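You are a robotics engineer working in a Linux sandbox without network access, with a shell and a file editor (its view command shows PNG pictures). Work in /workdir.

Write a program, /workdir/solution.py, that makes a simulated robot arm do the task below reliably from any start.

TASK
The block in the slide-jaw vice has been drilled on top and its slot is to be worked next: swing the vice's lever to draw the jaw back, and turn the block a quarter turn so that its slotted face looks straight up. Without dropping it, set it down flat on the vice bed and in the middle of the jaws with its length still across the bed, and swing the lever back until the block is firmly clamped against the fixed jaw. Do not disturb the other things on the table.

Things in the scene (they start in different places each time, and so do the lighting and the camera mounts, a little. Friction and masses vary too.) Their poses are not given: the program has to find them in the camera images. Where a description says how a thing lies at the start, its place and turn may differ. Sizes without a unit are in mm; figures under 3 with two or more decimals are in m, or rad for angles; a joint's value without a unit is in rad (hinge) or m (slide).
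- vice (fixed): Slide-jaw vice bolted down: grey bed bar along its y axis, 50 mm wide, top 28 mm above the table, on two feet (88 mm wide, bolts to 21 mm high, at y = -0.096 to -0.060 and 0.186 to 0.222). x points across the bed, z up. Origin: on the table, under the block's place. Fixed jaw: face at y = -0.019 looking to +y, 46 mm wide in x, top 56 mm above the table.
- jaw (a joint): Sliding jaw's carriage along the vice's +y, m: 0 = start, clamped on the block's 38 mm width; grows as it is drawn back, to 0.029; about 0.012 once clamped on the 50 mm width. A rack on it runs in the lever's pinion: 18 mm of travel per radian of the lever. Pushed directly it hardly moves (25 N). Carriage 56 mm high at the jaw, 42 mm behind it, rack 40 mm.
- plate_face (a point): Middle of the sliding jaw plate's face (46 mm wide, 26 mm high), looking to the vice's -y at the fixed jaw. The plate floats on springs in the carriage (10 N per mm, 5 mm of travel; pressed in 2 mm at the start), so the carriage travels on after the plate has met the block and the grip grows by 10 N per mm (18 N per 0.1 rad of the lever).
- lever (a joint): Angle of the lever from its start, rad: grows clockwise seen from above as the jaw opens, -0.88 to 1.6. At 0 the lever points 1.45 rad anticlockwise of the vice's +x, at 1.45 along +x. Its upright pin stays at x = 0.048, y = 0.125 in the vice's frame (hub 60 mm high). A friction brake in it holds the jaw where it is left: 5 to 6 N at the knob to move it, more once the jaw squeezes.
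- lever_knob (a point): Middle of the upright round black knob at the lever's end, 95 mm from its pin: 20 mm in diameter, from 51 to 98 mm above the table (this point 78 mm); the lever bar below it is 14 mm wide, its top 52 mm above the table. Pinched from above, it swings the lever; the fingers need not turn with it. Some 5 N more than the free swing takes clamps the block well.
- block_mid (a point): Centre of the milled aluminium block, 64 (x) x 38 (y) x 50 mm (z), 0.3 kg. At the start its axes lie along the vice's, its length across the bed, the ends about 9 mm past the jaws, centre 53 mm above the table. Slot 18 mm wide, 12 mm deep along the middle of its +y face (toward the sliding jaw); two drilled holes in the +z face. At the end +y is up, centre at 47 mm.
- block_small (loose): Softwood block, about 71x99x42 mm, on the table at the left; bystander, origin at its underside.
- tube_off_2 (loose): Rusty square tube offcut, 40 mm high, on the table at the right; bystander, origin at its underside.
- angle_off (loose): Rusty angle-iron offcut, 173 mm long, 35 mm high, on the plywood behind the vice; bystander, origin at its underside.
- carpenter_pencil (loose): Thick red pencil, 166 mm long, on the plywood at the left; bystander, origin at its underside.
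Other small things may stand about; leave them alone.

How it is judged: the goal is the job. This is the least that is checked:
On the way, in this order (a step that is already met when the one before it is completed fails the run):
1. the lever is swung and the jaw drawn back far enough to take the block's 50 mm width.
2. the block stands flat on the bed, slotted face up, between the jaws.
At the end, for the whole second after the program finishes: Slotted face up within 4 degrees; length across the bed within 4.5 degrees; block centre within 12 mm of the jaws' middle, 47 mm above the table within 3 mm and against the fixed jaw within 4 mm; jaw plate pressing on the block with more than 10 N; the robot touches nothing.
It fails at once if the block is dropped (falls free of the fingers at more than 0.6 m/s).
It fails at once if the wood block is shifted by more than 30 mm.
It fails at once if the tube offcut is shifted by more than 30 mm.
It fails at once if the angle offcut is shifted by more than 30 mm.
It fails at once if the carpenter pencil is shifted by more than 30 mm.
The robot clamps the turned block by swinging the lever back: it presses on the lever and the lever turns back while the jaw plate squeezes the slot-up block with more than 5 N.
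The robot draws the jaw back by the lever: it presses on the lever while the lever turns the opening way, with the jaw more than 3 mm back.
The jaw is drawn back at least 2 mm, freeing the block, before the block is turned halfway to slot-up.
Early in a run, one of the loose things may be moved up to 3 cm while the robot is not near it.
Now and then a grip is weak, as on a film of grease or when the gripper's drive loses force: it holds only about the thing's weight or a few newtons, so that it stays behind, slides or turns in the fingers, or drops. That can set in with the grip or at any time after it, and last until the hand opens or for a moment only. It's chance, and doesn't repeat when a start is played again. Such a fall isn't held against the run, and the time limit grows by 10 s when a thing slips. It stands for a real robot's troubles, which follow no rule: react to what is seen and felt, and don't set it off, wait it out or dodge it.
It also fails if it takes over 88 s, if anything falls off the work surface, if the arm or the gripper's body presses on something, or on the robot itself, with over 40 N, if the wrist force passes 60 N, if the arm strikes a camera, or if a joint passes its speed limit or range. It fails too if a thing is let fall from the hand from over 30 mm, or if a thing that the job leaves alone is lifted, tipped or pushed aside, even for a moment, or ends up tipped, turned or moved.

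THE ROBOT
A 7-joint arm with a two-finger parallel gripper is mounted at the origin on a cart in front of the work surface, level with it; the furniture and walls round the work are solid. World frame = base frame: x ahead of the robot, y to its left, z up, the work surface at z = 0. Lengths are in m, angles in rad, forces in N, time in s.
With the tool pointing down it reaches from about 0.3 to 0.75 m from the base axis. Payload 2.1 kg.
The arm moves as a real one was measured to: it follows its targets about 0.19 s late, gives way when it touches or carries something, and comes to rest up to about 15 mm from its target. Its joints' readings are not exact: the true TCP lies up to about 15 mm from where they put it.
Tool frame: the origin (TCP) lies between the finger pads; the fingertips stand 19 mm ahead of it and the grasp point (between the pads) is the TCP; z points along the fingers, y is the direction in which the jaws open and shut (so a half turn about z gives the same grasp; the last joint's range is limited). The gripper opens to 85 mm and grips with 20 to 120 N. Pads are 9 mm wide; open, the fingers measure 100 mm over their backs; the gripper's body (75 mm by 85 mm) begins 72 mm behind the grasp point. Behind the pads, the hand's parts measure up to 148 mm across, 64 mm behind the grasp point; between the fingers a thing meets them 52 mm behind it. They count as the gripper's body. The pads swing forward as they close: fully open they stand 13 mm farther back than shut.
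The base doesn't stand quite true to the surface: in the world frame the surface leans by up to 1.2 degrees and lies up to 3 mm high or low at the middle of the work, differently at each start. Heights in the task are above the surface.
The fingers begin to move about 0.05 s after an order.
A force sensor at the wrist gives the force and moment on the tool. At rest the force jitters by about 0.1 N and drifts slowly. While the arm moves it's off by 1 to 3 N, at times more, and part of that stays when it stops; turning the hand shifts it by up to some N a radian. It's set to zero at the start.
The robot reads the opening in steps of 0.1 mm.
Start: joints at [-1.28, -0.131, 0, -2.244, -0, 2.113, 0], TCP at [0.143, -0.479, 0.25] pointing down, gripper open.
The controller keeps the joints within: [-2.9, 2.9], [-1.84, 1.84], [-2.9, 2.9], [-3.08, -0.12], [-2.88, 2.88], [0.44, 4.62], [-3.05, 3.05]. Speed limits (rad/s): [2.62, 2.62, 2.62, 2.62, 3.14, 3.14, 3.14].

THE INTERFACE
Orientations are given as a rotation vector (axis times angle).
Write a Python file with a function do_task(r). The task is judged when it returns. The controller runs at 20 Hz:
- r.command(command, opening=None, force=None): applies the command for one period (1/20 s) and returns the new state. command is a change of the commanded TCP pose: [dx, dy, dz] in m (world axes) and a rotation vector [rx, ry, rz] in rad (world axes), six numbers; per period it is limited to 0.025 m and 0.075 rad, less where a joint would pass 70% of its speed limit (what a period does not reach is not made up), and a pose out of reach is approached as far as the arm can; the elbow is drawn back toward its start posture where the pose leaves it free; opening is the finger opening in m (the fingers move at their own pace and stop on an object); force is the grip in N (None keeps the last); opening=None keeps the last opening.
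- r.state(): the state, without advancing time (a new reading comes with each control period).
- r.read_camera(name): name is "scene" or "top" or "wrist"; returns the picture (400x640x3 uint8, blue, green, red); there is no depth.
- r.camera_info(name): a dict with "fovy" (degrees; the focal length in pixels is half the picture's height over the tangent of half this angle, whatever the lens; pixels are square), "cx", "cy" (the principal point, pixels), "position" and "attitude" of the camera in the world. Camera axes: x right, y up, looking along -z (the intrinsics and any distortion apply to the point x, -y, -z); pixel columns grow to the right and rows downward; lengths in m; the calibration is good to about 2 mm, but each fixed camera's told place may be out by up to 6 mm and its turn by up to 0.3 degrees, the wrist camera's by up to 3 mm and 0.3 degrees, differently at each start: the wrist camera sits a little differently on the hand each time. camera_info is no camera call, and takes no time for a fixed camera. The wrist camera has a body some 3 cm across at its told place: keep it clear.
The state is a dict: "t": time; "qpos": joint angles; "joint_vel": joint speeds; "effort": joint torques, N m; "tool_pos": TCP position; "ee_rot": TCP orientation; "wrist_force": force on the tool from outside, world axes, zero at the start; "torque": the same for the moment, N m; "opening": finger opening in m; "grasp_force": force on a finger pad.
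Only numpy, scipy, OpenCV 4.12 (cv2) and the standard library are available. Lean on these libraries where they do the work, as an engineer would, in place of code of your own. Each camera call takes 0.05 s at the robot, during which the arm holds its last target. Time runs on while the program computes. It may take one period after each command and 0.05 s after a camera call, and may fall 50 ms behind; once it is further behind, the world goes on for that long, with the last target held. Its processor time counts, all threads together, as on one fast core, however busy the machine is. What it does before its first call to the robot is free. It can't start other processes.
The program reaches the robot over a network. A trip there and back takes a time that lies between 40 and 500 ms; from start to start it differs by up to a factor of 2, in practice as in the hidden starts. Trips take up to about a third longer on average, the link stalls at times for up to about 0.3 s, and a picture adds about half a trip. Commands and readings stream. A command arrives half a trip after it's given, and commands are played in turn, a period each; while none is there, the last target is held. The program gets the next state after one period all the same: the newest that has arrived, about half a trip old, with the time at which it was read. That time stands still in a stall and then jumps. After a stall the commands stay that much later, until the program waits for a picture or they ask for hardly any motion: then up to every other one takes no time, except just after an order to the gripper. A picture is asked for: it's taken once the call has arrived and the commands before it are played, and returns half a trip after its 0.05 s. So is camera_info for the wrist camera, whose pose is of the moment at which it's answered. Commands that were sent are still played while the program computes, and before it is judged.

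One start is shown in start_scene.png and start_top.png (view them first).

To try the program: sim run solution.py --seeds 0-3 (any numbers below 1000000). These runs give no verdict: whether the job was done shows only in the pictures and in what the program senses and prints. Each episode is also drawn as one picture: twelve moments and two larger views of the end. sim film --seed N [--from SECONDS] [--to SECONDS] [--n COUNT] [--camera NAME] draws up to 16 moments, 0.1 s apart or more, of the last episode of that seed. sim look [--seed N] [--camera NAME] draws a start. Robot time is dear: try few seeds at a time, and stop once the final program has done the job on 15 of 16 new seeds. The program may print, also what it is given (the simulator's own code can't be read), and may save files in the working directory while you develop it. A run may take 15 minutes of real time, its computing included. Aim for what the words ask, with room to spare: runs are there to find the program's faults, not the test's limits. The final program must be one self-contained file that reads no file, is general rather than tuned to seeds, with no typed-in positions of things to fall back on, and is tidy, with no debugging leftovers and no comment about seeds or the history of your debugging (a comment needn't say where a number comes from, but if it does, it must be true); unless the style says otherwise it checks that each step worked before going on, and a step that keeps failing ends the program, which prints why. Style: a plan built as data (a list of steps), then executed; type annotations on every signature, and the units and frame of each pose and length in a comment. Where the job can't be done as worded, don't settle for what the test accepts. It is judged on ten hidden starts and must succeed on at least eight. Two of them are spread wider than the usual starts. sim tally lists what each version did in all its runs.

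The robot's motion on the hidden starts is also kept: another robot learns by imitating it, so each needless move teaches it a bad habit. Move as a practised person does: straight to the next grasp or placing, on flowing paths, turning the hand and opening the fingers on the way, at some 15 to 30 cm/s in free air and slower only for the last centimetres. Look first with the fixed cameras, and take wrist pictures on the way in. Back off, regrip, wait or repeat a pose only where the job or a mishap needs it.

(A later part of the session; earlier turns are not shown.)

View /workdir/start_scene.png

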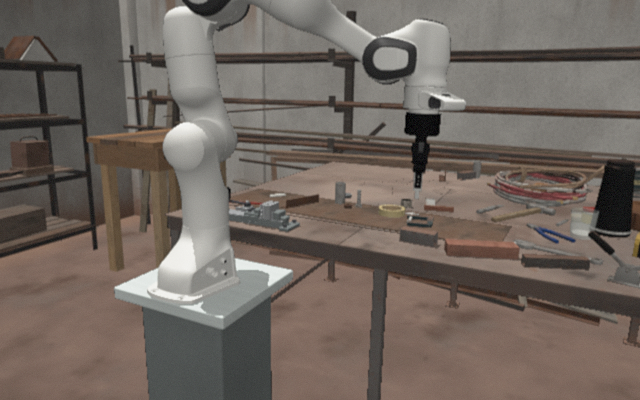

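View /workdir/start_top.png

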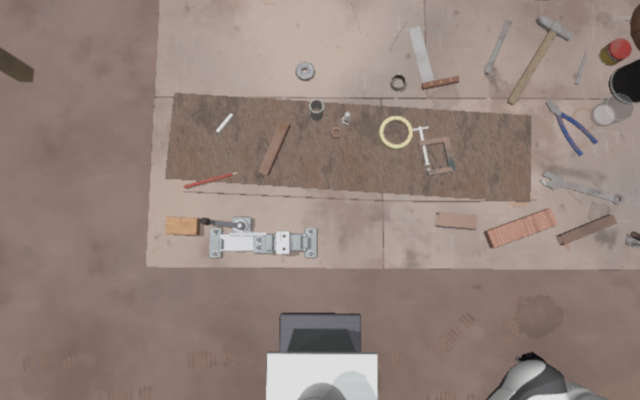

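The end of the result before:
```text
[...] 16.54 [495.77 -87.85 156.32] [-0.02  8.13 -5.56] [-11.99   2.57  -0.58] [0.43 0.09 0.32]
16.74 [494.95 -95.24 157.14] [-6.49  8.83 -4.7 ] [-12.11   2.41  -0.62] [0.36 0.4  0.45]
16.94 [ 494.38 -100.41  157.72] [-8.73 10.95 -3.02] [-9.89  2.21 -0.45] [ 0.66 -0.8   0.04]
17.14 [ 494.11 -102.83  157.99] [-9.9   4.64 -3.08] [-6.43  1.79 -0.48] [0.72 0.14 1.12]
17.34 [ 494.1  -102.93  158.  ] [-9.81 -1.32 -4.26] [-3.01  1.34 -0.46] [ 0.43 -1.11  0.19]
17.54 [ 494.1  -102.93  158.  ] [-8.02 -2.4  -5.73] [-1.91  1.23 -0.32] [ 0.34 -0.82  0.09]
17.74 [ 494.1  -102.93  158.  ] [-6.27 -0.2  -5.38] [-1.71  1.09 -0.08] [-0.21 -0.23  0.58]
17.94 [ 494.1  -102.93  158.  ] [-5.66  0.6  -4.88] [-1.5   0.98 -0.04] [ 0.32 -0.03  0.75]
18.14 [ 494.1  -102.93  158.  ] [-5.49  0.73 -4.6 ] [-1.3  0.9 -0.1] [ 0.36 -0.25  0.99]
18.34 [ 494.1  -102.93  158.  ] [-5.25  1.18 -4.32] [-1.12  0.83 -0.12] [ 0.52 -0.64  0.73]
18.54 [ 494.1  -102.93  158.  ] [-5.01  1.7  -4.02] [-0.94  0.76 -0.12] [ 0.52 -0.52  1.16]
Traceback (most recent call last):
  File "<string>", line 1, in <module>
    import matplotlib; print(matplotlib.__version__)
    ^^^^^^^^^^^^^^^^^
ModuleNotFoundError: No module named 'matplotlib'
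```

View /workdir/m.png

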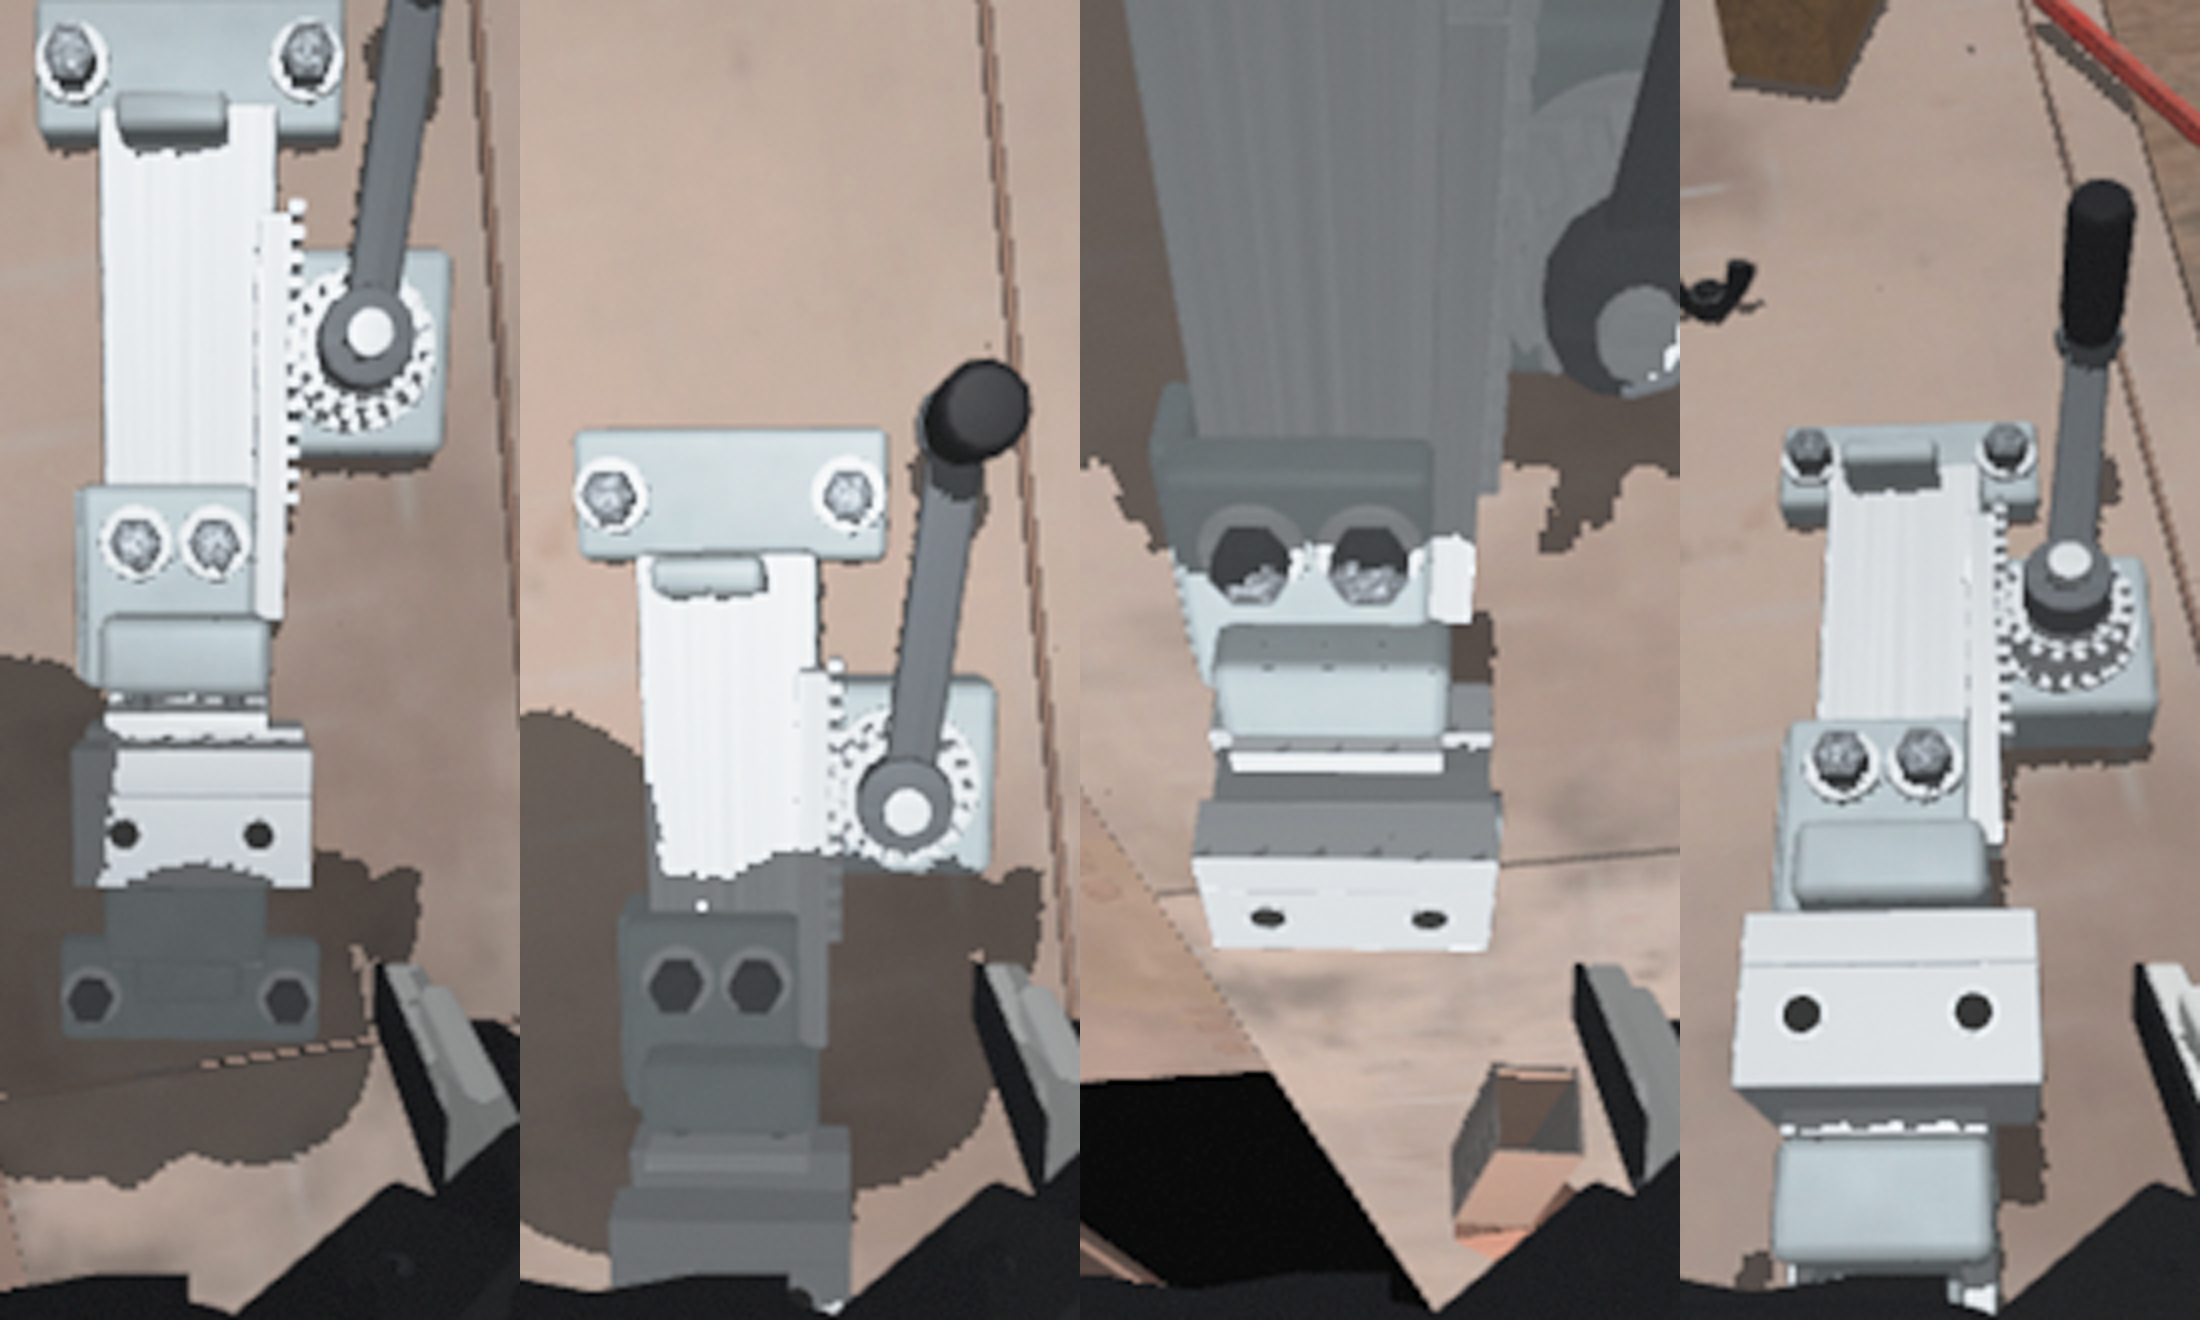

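```bash
cd /workdir; for s in $(seq 8 31); do sim look --seed $s --camera top >/dev/null; done
cat > ik.py <<'E'
import numpy as np,pickle,cv2
from scipy.spatial.transform import Rotation as R
np.set_printoptions(suppress=True,precision=2,linewidth=170)
DH=[(0,.333,0),(0,0,-1),(0,.316,1),(.0825,0,1),(-.0825,.384,-1),(0,0,1),(.088,0,1)]
def fk(q,X=np.eye(4)):
    T=np.eye(4);A=[]
    for (a,d,al),t in zip(DH,q):
        al*=np.pi/2;c,s,ca,sa=np.cos(t),np.sin(t),np.cos(al),np.sin(al)
        T=T@np.array([[c,-s,0,a],[s*ca,c*ca,-sa,-d*sa],[s*sa,c*sa,ca,d*ca],[0,0,0,1]]);A.append(T)
    T=T@X
    return T,np.array([np.r_[np.cross(a[:3,2],T[:3,3]-a[:3,3]),a[:3,2]] for a in A]).T
D=pickle.load(open('data/probe.pkl','rb'));s=D['pics'][0][3]
T=np.eye(4);T[:3,:3]=R.from_rotvec(s['ee_rot']).as_matrix();T[:3,3]=s['tool_pos']
q0=s['qpos'];X=np.linalg.inv(fk(q0)[0])@T
def ik(p,Q,q):
    for i in range(300):
        T,J=fk(q,X);e=np.r_[p-T[:3,3],(Q*R.from_matrix(T[:3,:3]).inv()).as_rotvec()];P=np.linalg.pinv(J)
        q=q+P@np.clip(e,-.1,.1)+.1*(np.eye(7)-P@J)@(q0-q)
    return q
if __name__=='__main__':
    print(X*1e3)
    for n,_,_,s in D['pics'][3:]: print(s['qpos'],ik(s['tool_pos'],R.from_rotvec(s['ee_rot']),s['qpos']))
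    for x in(.42,.58):
     for y in(-.13,.13):
      for yaw in(-.3,.3):
        print(x,y,yaw,*[ik(np.array([x,y,.05]),R.from_euler('ZXZX',[yaw,t,np.pi/2,np.pi]),np.array([0,0,0,-2.2,0,2.2,-1.5])) for t in(-.8,.8)])
    c=[cv2.imread(f'pics/look_{i}.png')[140:330,110:450] for i in range(10,34)]
    cv2.imwrite('m.png',np.vstack([np.hstack(c[i:i+4]) for i in range(0,24,4)]))
E
python3 ik.py
```

View /workdir/m.png

```text
[[1000.     -0.      0.      0.  ]
 [  -0.   1000.     -0.     -0.  ]
 [  -0.      0.   1000.    279.43]
 [   0.      0.      0.   1000.  ]]
[-0.43 -0.13  0.28 -2.3   0.06  2.16  1.52] [-0.85 -0.16  0.68 -2.3   0.14  2.16  1.46]
[-0.09  0.02  0.18 -2.21  0.01  2.22  1.79] [-0.56  0.03  0.65 -2.21 -0.    2.22  1.81]
[ 0.13  0.26  0.1  -2.01 -0.03  2.25  1.96] [-0.17  0.28  0.42 -2.01 -0.14  2.24  2.04]
[ 0.36  0.26 -0.1  -2.12 -0.64  1.97  2.35] [-0.13  0.28  0.41 -2.11 -0.76  1.89  2.43]
[ 0.36  0.26 -0.1  -2.12 -0.64  1.97  2.35] [-0.13  0.28  0.41 -2.11 -0.76  1.89  2.43]
[-0.41  0.18 -0.08 -2.19  0.72  1.98  0.8 ] [-0.87  0.19  0.39 -2.2   0.64  2.03  0.85]
[-0.42  0.18 -0.08 -2.19  0.72  1.98  0.8 ] [-0.87  0.19  0.39 -2.2   0.64  2.03  0.85]
Traceback (most recent call last):
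  File "/workdir/ik.py", line 26, in <module>
    print(x,y,yaw,*[ik(np.array([x,y,.05]),R.from_euler('ZXZX',[yaw,t,np.pi/2,np.pi]),np.array([0,0,0,-2.2,0,2.2,-1.5])) for t in(-.8,.8)])
                                           ~~~~~~~~~~~~^^^^^^^^^^^^^^^^^^^^^^^^^^^^^^
  File "scipy/spatial/transform/_rotation.pyx", line 1413, in scipy.spatial.transform._rotation.Rotation.from_euler
ValueError: Expected axis specification to be a non-empty string of upto 3 characters, got ZXZX
```

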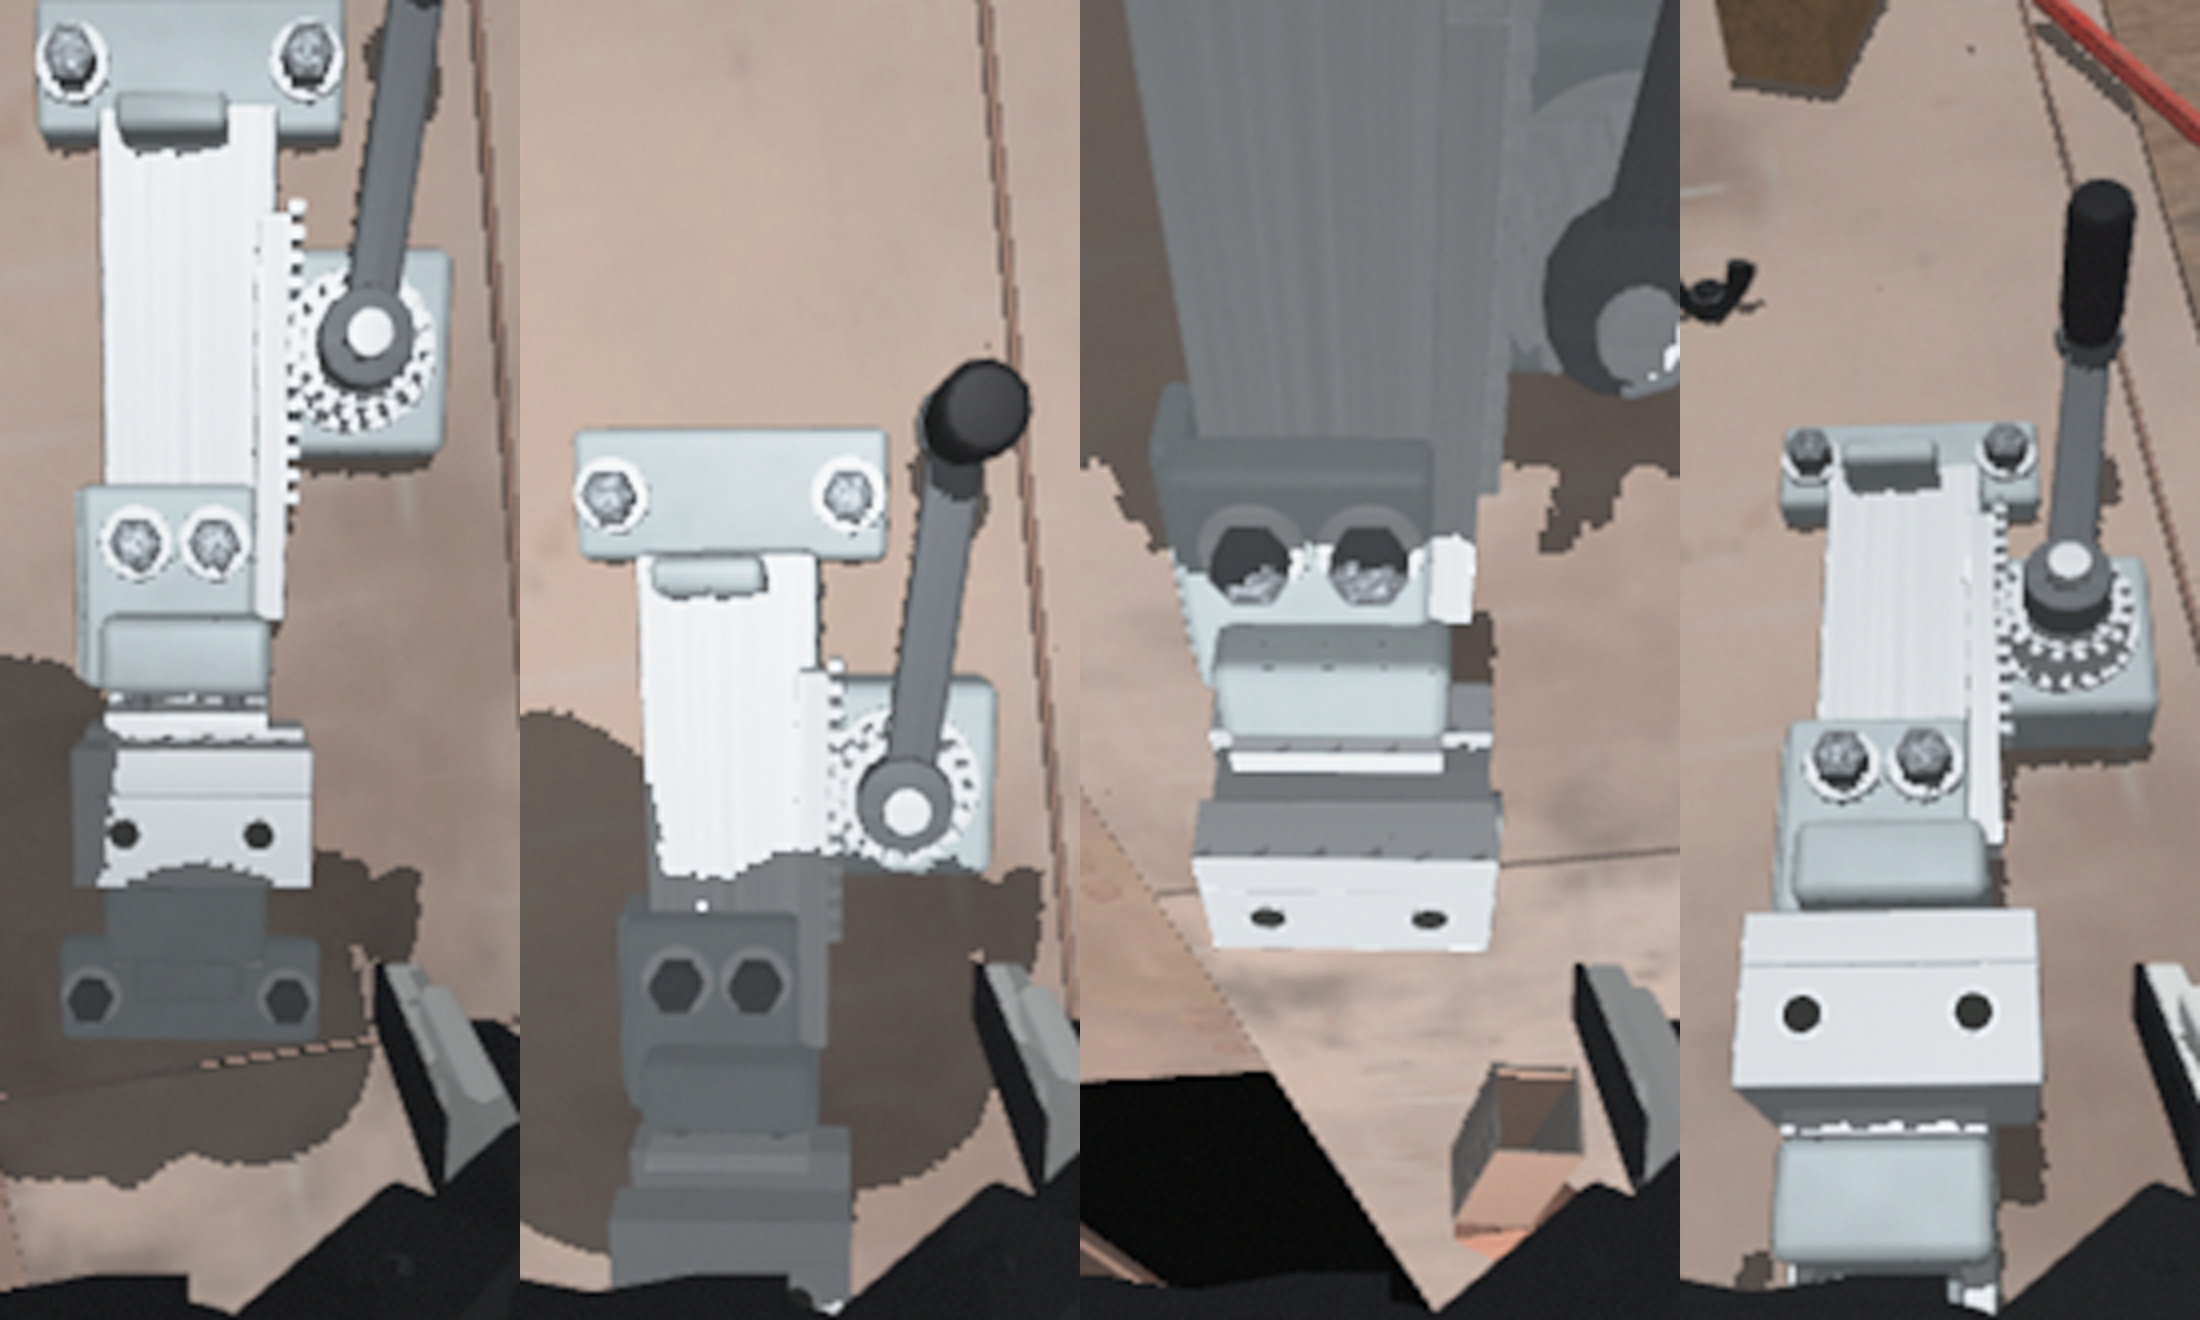

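```bash
cd /workdir; sed -i "s/R.from_euler('ZXZX',\[yaw,t,np.pi\/2,np.pi\])/R.from_euler('ZX',[yaw,t])*R.from_euler('ZX',[np.pi\/2,np.pi])/; s/+.1\*(np.eye(7)/+.002*(np.eye(7)/" ik.py; python3 ik.py | tail -8
```

View /workdir/m.png

```text
0.42 -0.13 -0.3 [-0.12  0.33  0.18 -2.35 -0.95  2.07 -0.48] [-0.75  0.32  0.09 -2.36  0.88  2.13 -2.62]
0.42 -0.13 0.3 [-0.21  0.15  0.2  -2.64 -1.54  2.36 -0.49] [-0.84  0.52  0.28 -2.04  0.38  1.88 -2.66]
0.42 0.13 -0.3 [ 0.21  0.54  0.38 -2.01 -0.66  1.74 -0.28] [-0.31  0.16  0.32 -2.65  1.5   2.43 -2.64]
0.42 0.13 0.3 [ 0.15  0.37  0.51 -2.34 -1.04  1.98 -0.43] [-0.54  0.36  0.49 -2.38  0.75  2.22 -2.53]
0.58 -0.13 -0.3 [ 0.05  0.66  0.01 -1.77 -0.81  1.94 -0.71] [-0.93  0.66  0.48 -1.92  0.64  2.22 -2.25]
0.58 -0.13 0.3 [ 0.17  0.46 -0.17 -2.17 -1.27  2.42 -0.77] [-0.78  0.92  0.43 -1.4   0.24  1.71 -2.38]
0.58 0.13 -0.3 [ 0.35  0.88  0.15 -1.38 -0.64  1.58 -0.55] [-0.88  0.69  0.91 -2.23  0.74  2.75 -2.09]
0.58 0.13 0.3 [ 0.35  0.61  0.17 -1.88 -1.    2.   -0.7 ] [-0.61  0.78  0.63 -1.81  0.37  2.13 -2.18]
```

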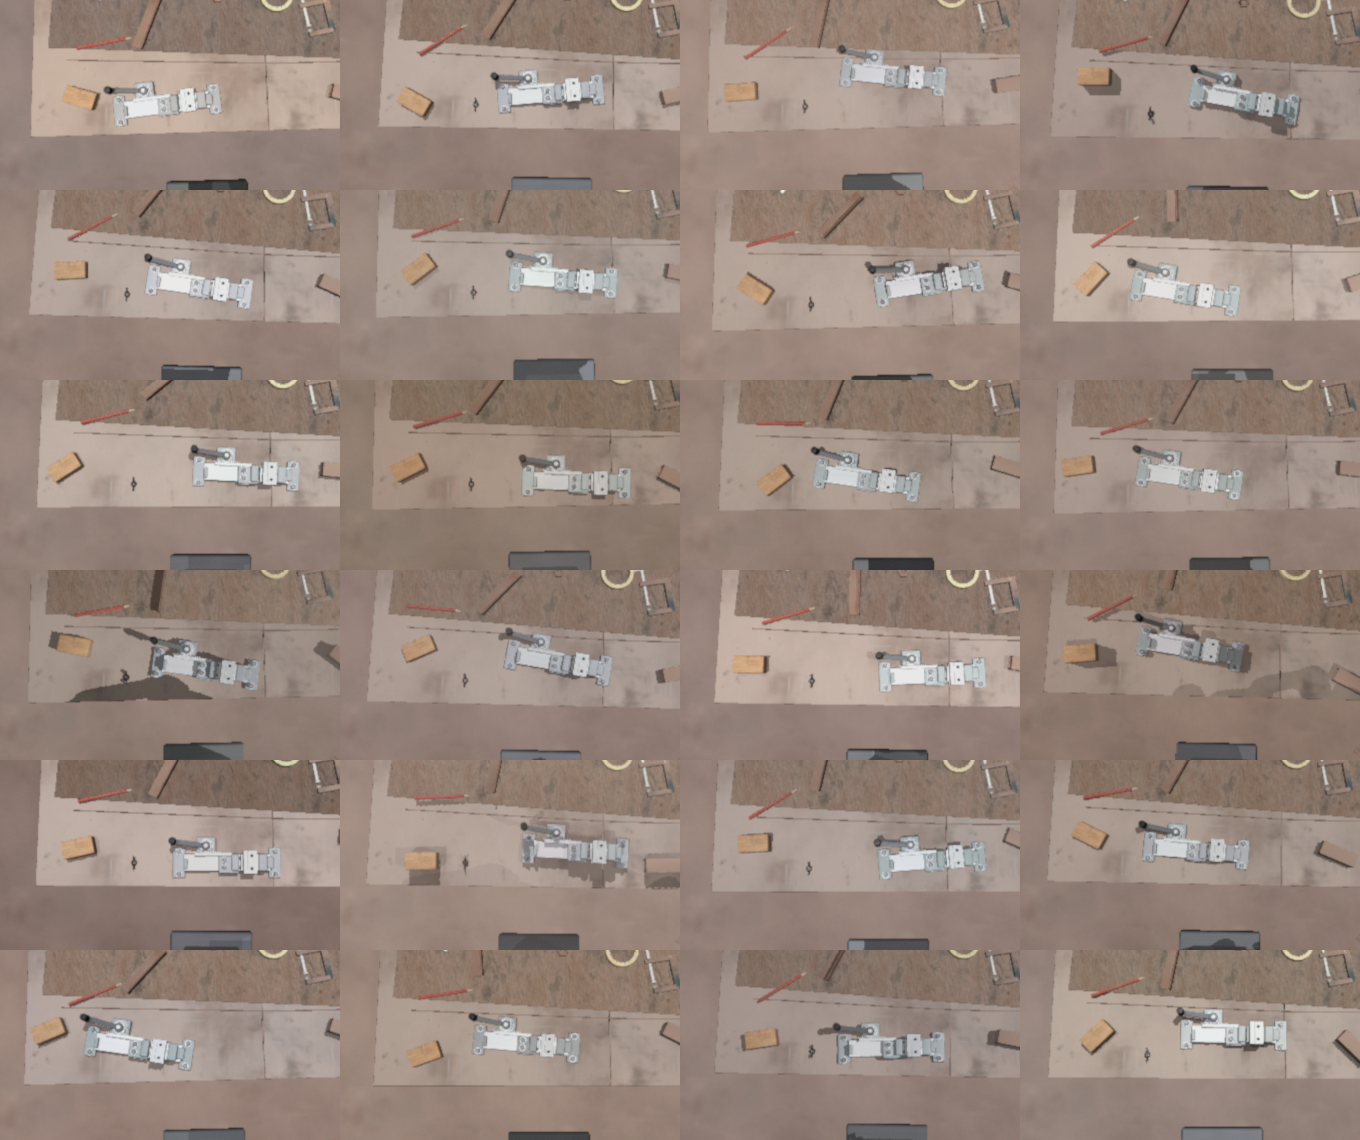

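```bash
cd /workdir; cat > b.py <<'E'
import cv2,numpy as np,pickle
from scipy.spatial.transform import Rotation as R
from scipy.optimize import least_squares
np.set_printoptions(suppress=True,precision=1,linewidth=170)
D=pickle.load(open('data/probe.pkl','rb'))
W=[p for p in D['pics'] if p[0]=='wrist']
off={1:(270,0),2:(250,520),4:(240,1080),5:(250,1680)}
kx,ky=48+95*np.cos(1.45),125+95*np.sin(1.45)
N=None
pts={'b1':((-32,19,78),{1:(73,749),2:(617,1188),4:(1193,857),5:(1746,914)}),
'b2':((32,19,78),{1:(313,749),2:(852,1192),4:(1501,860),5:(2036,910)}),
'b3':((-32,-19,78),{1:(75,886),4:(1215,948),5:(1733,1086)}),
'b4':((32,-19,78),{1:(311,887),4:(1488,950),5:(2042,1083)}),
'pin':((48,125,60),{1:(369,331),2:(906,811),4:(1645,334),5:(2069,560)}),
'h1':((N,N,78),{1:(123,834),4:(1267,917),5:(1801,1014)}),
'h2':((N,N,78),{1:(258,835),4:(1429,919),5:(1973,1012)}),
'f1':((-44,222,N),{1:(36,0),2:(574,429),5:(1783,426)}),
'f2':((44,222,N),{1:(344,0),2:(888,431),5:(2036,423)}),
'f3':((-44,-96,N),{1:(62,1038)}),'f4':((44,-96,N),{1:(318,1038)}),
'f5':((44,186,0),{1:(341,146),5:(2038,520)}),
'bo1':((N,N,N),{1:(70,47),2:(607,496),5:(1808,448)}),
'bo2':((N,N,N),{1:(308,48),2:(850,495),5:(2005,443)}),
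'cb1':((N,N,N),{1:(135,544),2:(677,988),4:(1249,574),5:(1841,755)}),
'cb2':((N,N,N),{1:(214,544),2:(755,988),4:(1368,574),5:(1924,753)}),
'base1':((N,N,N),{1:(453,250),2:(996,677),5:(2148,558)}),
'base2':((N,N,N),{1:(443,450),2:(990,872),5:(2157,710)}),
'car1':((N,N,N),{1:(252,485),2:(799,918),4:(1432,475),5:(1968,719)}),
'car2':((N,N,N),{1:(87,485),2:(630,918),4:(1172,475),5:(1792,722)}),
'jaw1':((N,N,N),{1:(102,615),2:(645,1060),4:(1214,665),5:(1797,822)}),
'jaw2':((N,N,N),{1:(270,617),2:(817,1060),4:(1449,665),5:(1985,820)}),
'jaw3':((N,N,N),{1:(268,692),2:(815,1130),4:(1445,738),5:(1990,890)}),
'rack1':((N,N,N),{1:(283,619),2:(828,1045),4:(1472,622),5:(2003,835)}),
'rack2':((N,N,N),{1:(261,212),2:(801,671)}),
'fix1':((-23,N,56),{1:(107,958),5:(1774,1255)}),'fix2':((23,N,56),{1:(266,958),5:(1993,1252)}),
'stop1':((N,N,N),{1:(117,92),2:(653,560),5:(1843,441)}),'stop2':((N,N,N),{1:(228,125),2:(766,594),5:(1937,462)}),
'bed':((25,N,28),{1:(276,104),2:(814,555),5:(1977,463)}),
}
free=[(k,i) for k,(p,_) in pts.items() for i in range(3) if p[i] is None]
def unpack(x):
    P={k:[0 if v is None else v for v in p] for k,(p,_) in pts.items()}
    for (k,i),v in zip(free,x[24:]):P[k][i]=v
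    return P
def res(x):
    P=unpack(x);o=[]
    for j,v in enumerate(off):
        ci=W[v][2];f=200/np.tan(np.radians(ci['fovy'])/2);t=x[6*j:6*j+6]
        for k,(_,ob) in pts.items():
            if v in ob:
                c=R.from_rotvec(ci['attitude']).inv().apply(R.from_rotvec(t[3:],degrees=True).apply(P[k])+t[:3]-ci['position']*1e3)
                o+=[ci['cx']+f*c[0]/-c[2]-((ob[v][0]-off[v][1]+.5)/4-.5+off[v][0]),ci['cy']+f*c[1]/c[2]-((ob[v][1]+.5)/4-.5)]
    return np.array(o)
s=least_squares(res,np.r_[[494,-73,0,0,0,-8]*4,np.zeros(len(free))],loss='soft_l1')
print(s.x[:24].reshape(4,6),np.std(s.fun))
for k,v in unpack(s.x).items():print(k,np.array(v,float))
ims=[]
for v in(1,2,4):
    im=W[v][1].astype(np.float32)+4;c=np.log(im[...,0]/im[...,2]);ims.append(np.clip(170+c*400,0,255).astype(np.uint8)[:330,180:430])
top=cv2.cvtColor(cv2.resize(np.hstack(ims),None,fx=2,fy=2),cv2.COLOR_GRAY2BGR)
z=lambda x:cv2.resize(W[3][1][230:305,x:x+75],None,fx=10,fy=10,interpolation=cv2.INTER_CUBIC)
cv2.imwrite('m.png',np.vstack([top,np.hstack([z(155),z(350)])]))
E
python3 b.py
```

View /workdir/m.png

```text
[[497.4 -80.6   5.7   0.2   1.2  -8.1]
 [504.7 -80.5  -0.8   1.7   0.2  -7.6]
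 [501.6 -78.1   8.5  -1.3   0.9  -7.9]
 [494.3 -80.4   1.2   0.1   0.5  -8.1]] 0.7260351686999879
b1 [-32.  19.  78.]
b2 [32. 19. 78.]
b3 [-32. -19.  78.]
b4 [ 32. -19.  78.]
pin [ 48. 125.  60.]
h1 [-18.3  -4.3  78. ]
h2 [18.1 -4.6 78. ]
f1 [-44.  222.    7.4]
f2 [ 44.  222.    8.1]
f3 [-44.  -96.   12.4]
f4 [ 44.  -96.   13.1]
f5 [ 44. 186.   0.]
bo1 [-33.7 205.3  16.8]
bo2 [ 33.3 204.8  18.7]
cb1 [-15.7  71.3  49.9]
cb2 [ 6.4 71.4 50.3]
base1 [ 75.6 153.4  22.2]
base2 [74.2 97.  27. ]
car1 [18.2 87.1 40.8]
car2 [-29.4  87.1  40.2]
jaw1 [-25.1  51.1  53.7]
jaw2 [22.2 50.9 53.8]
jaw3 [22.1 30.8 56.3]
rack1 [26.8 50.6 42.3]
rack2 [ 19.5 158.7  38.6]
fix1 [-23.  -49.9  56. ]
fix2 [ 23.  -49.9  56. ]
stop1 [-19.2 188.4  37.4]
stop2 [ 10.4 179.7  38.2]
bed [ 25.  188.4  28. ]
```

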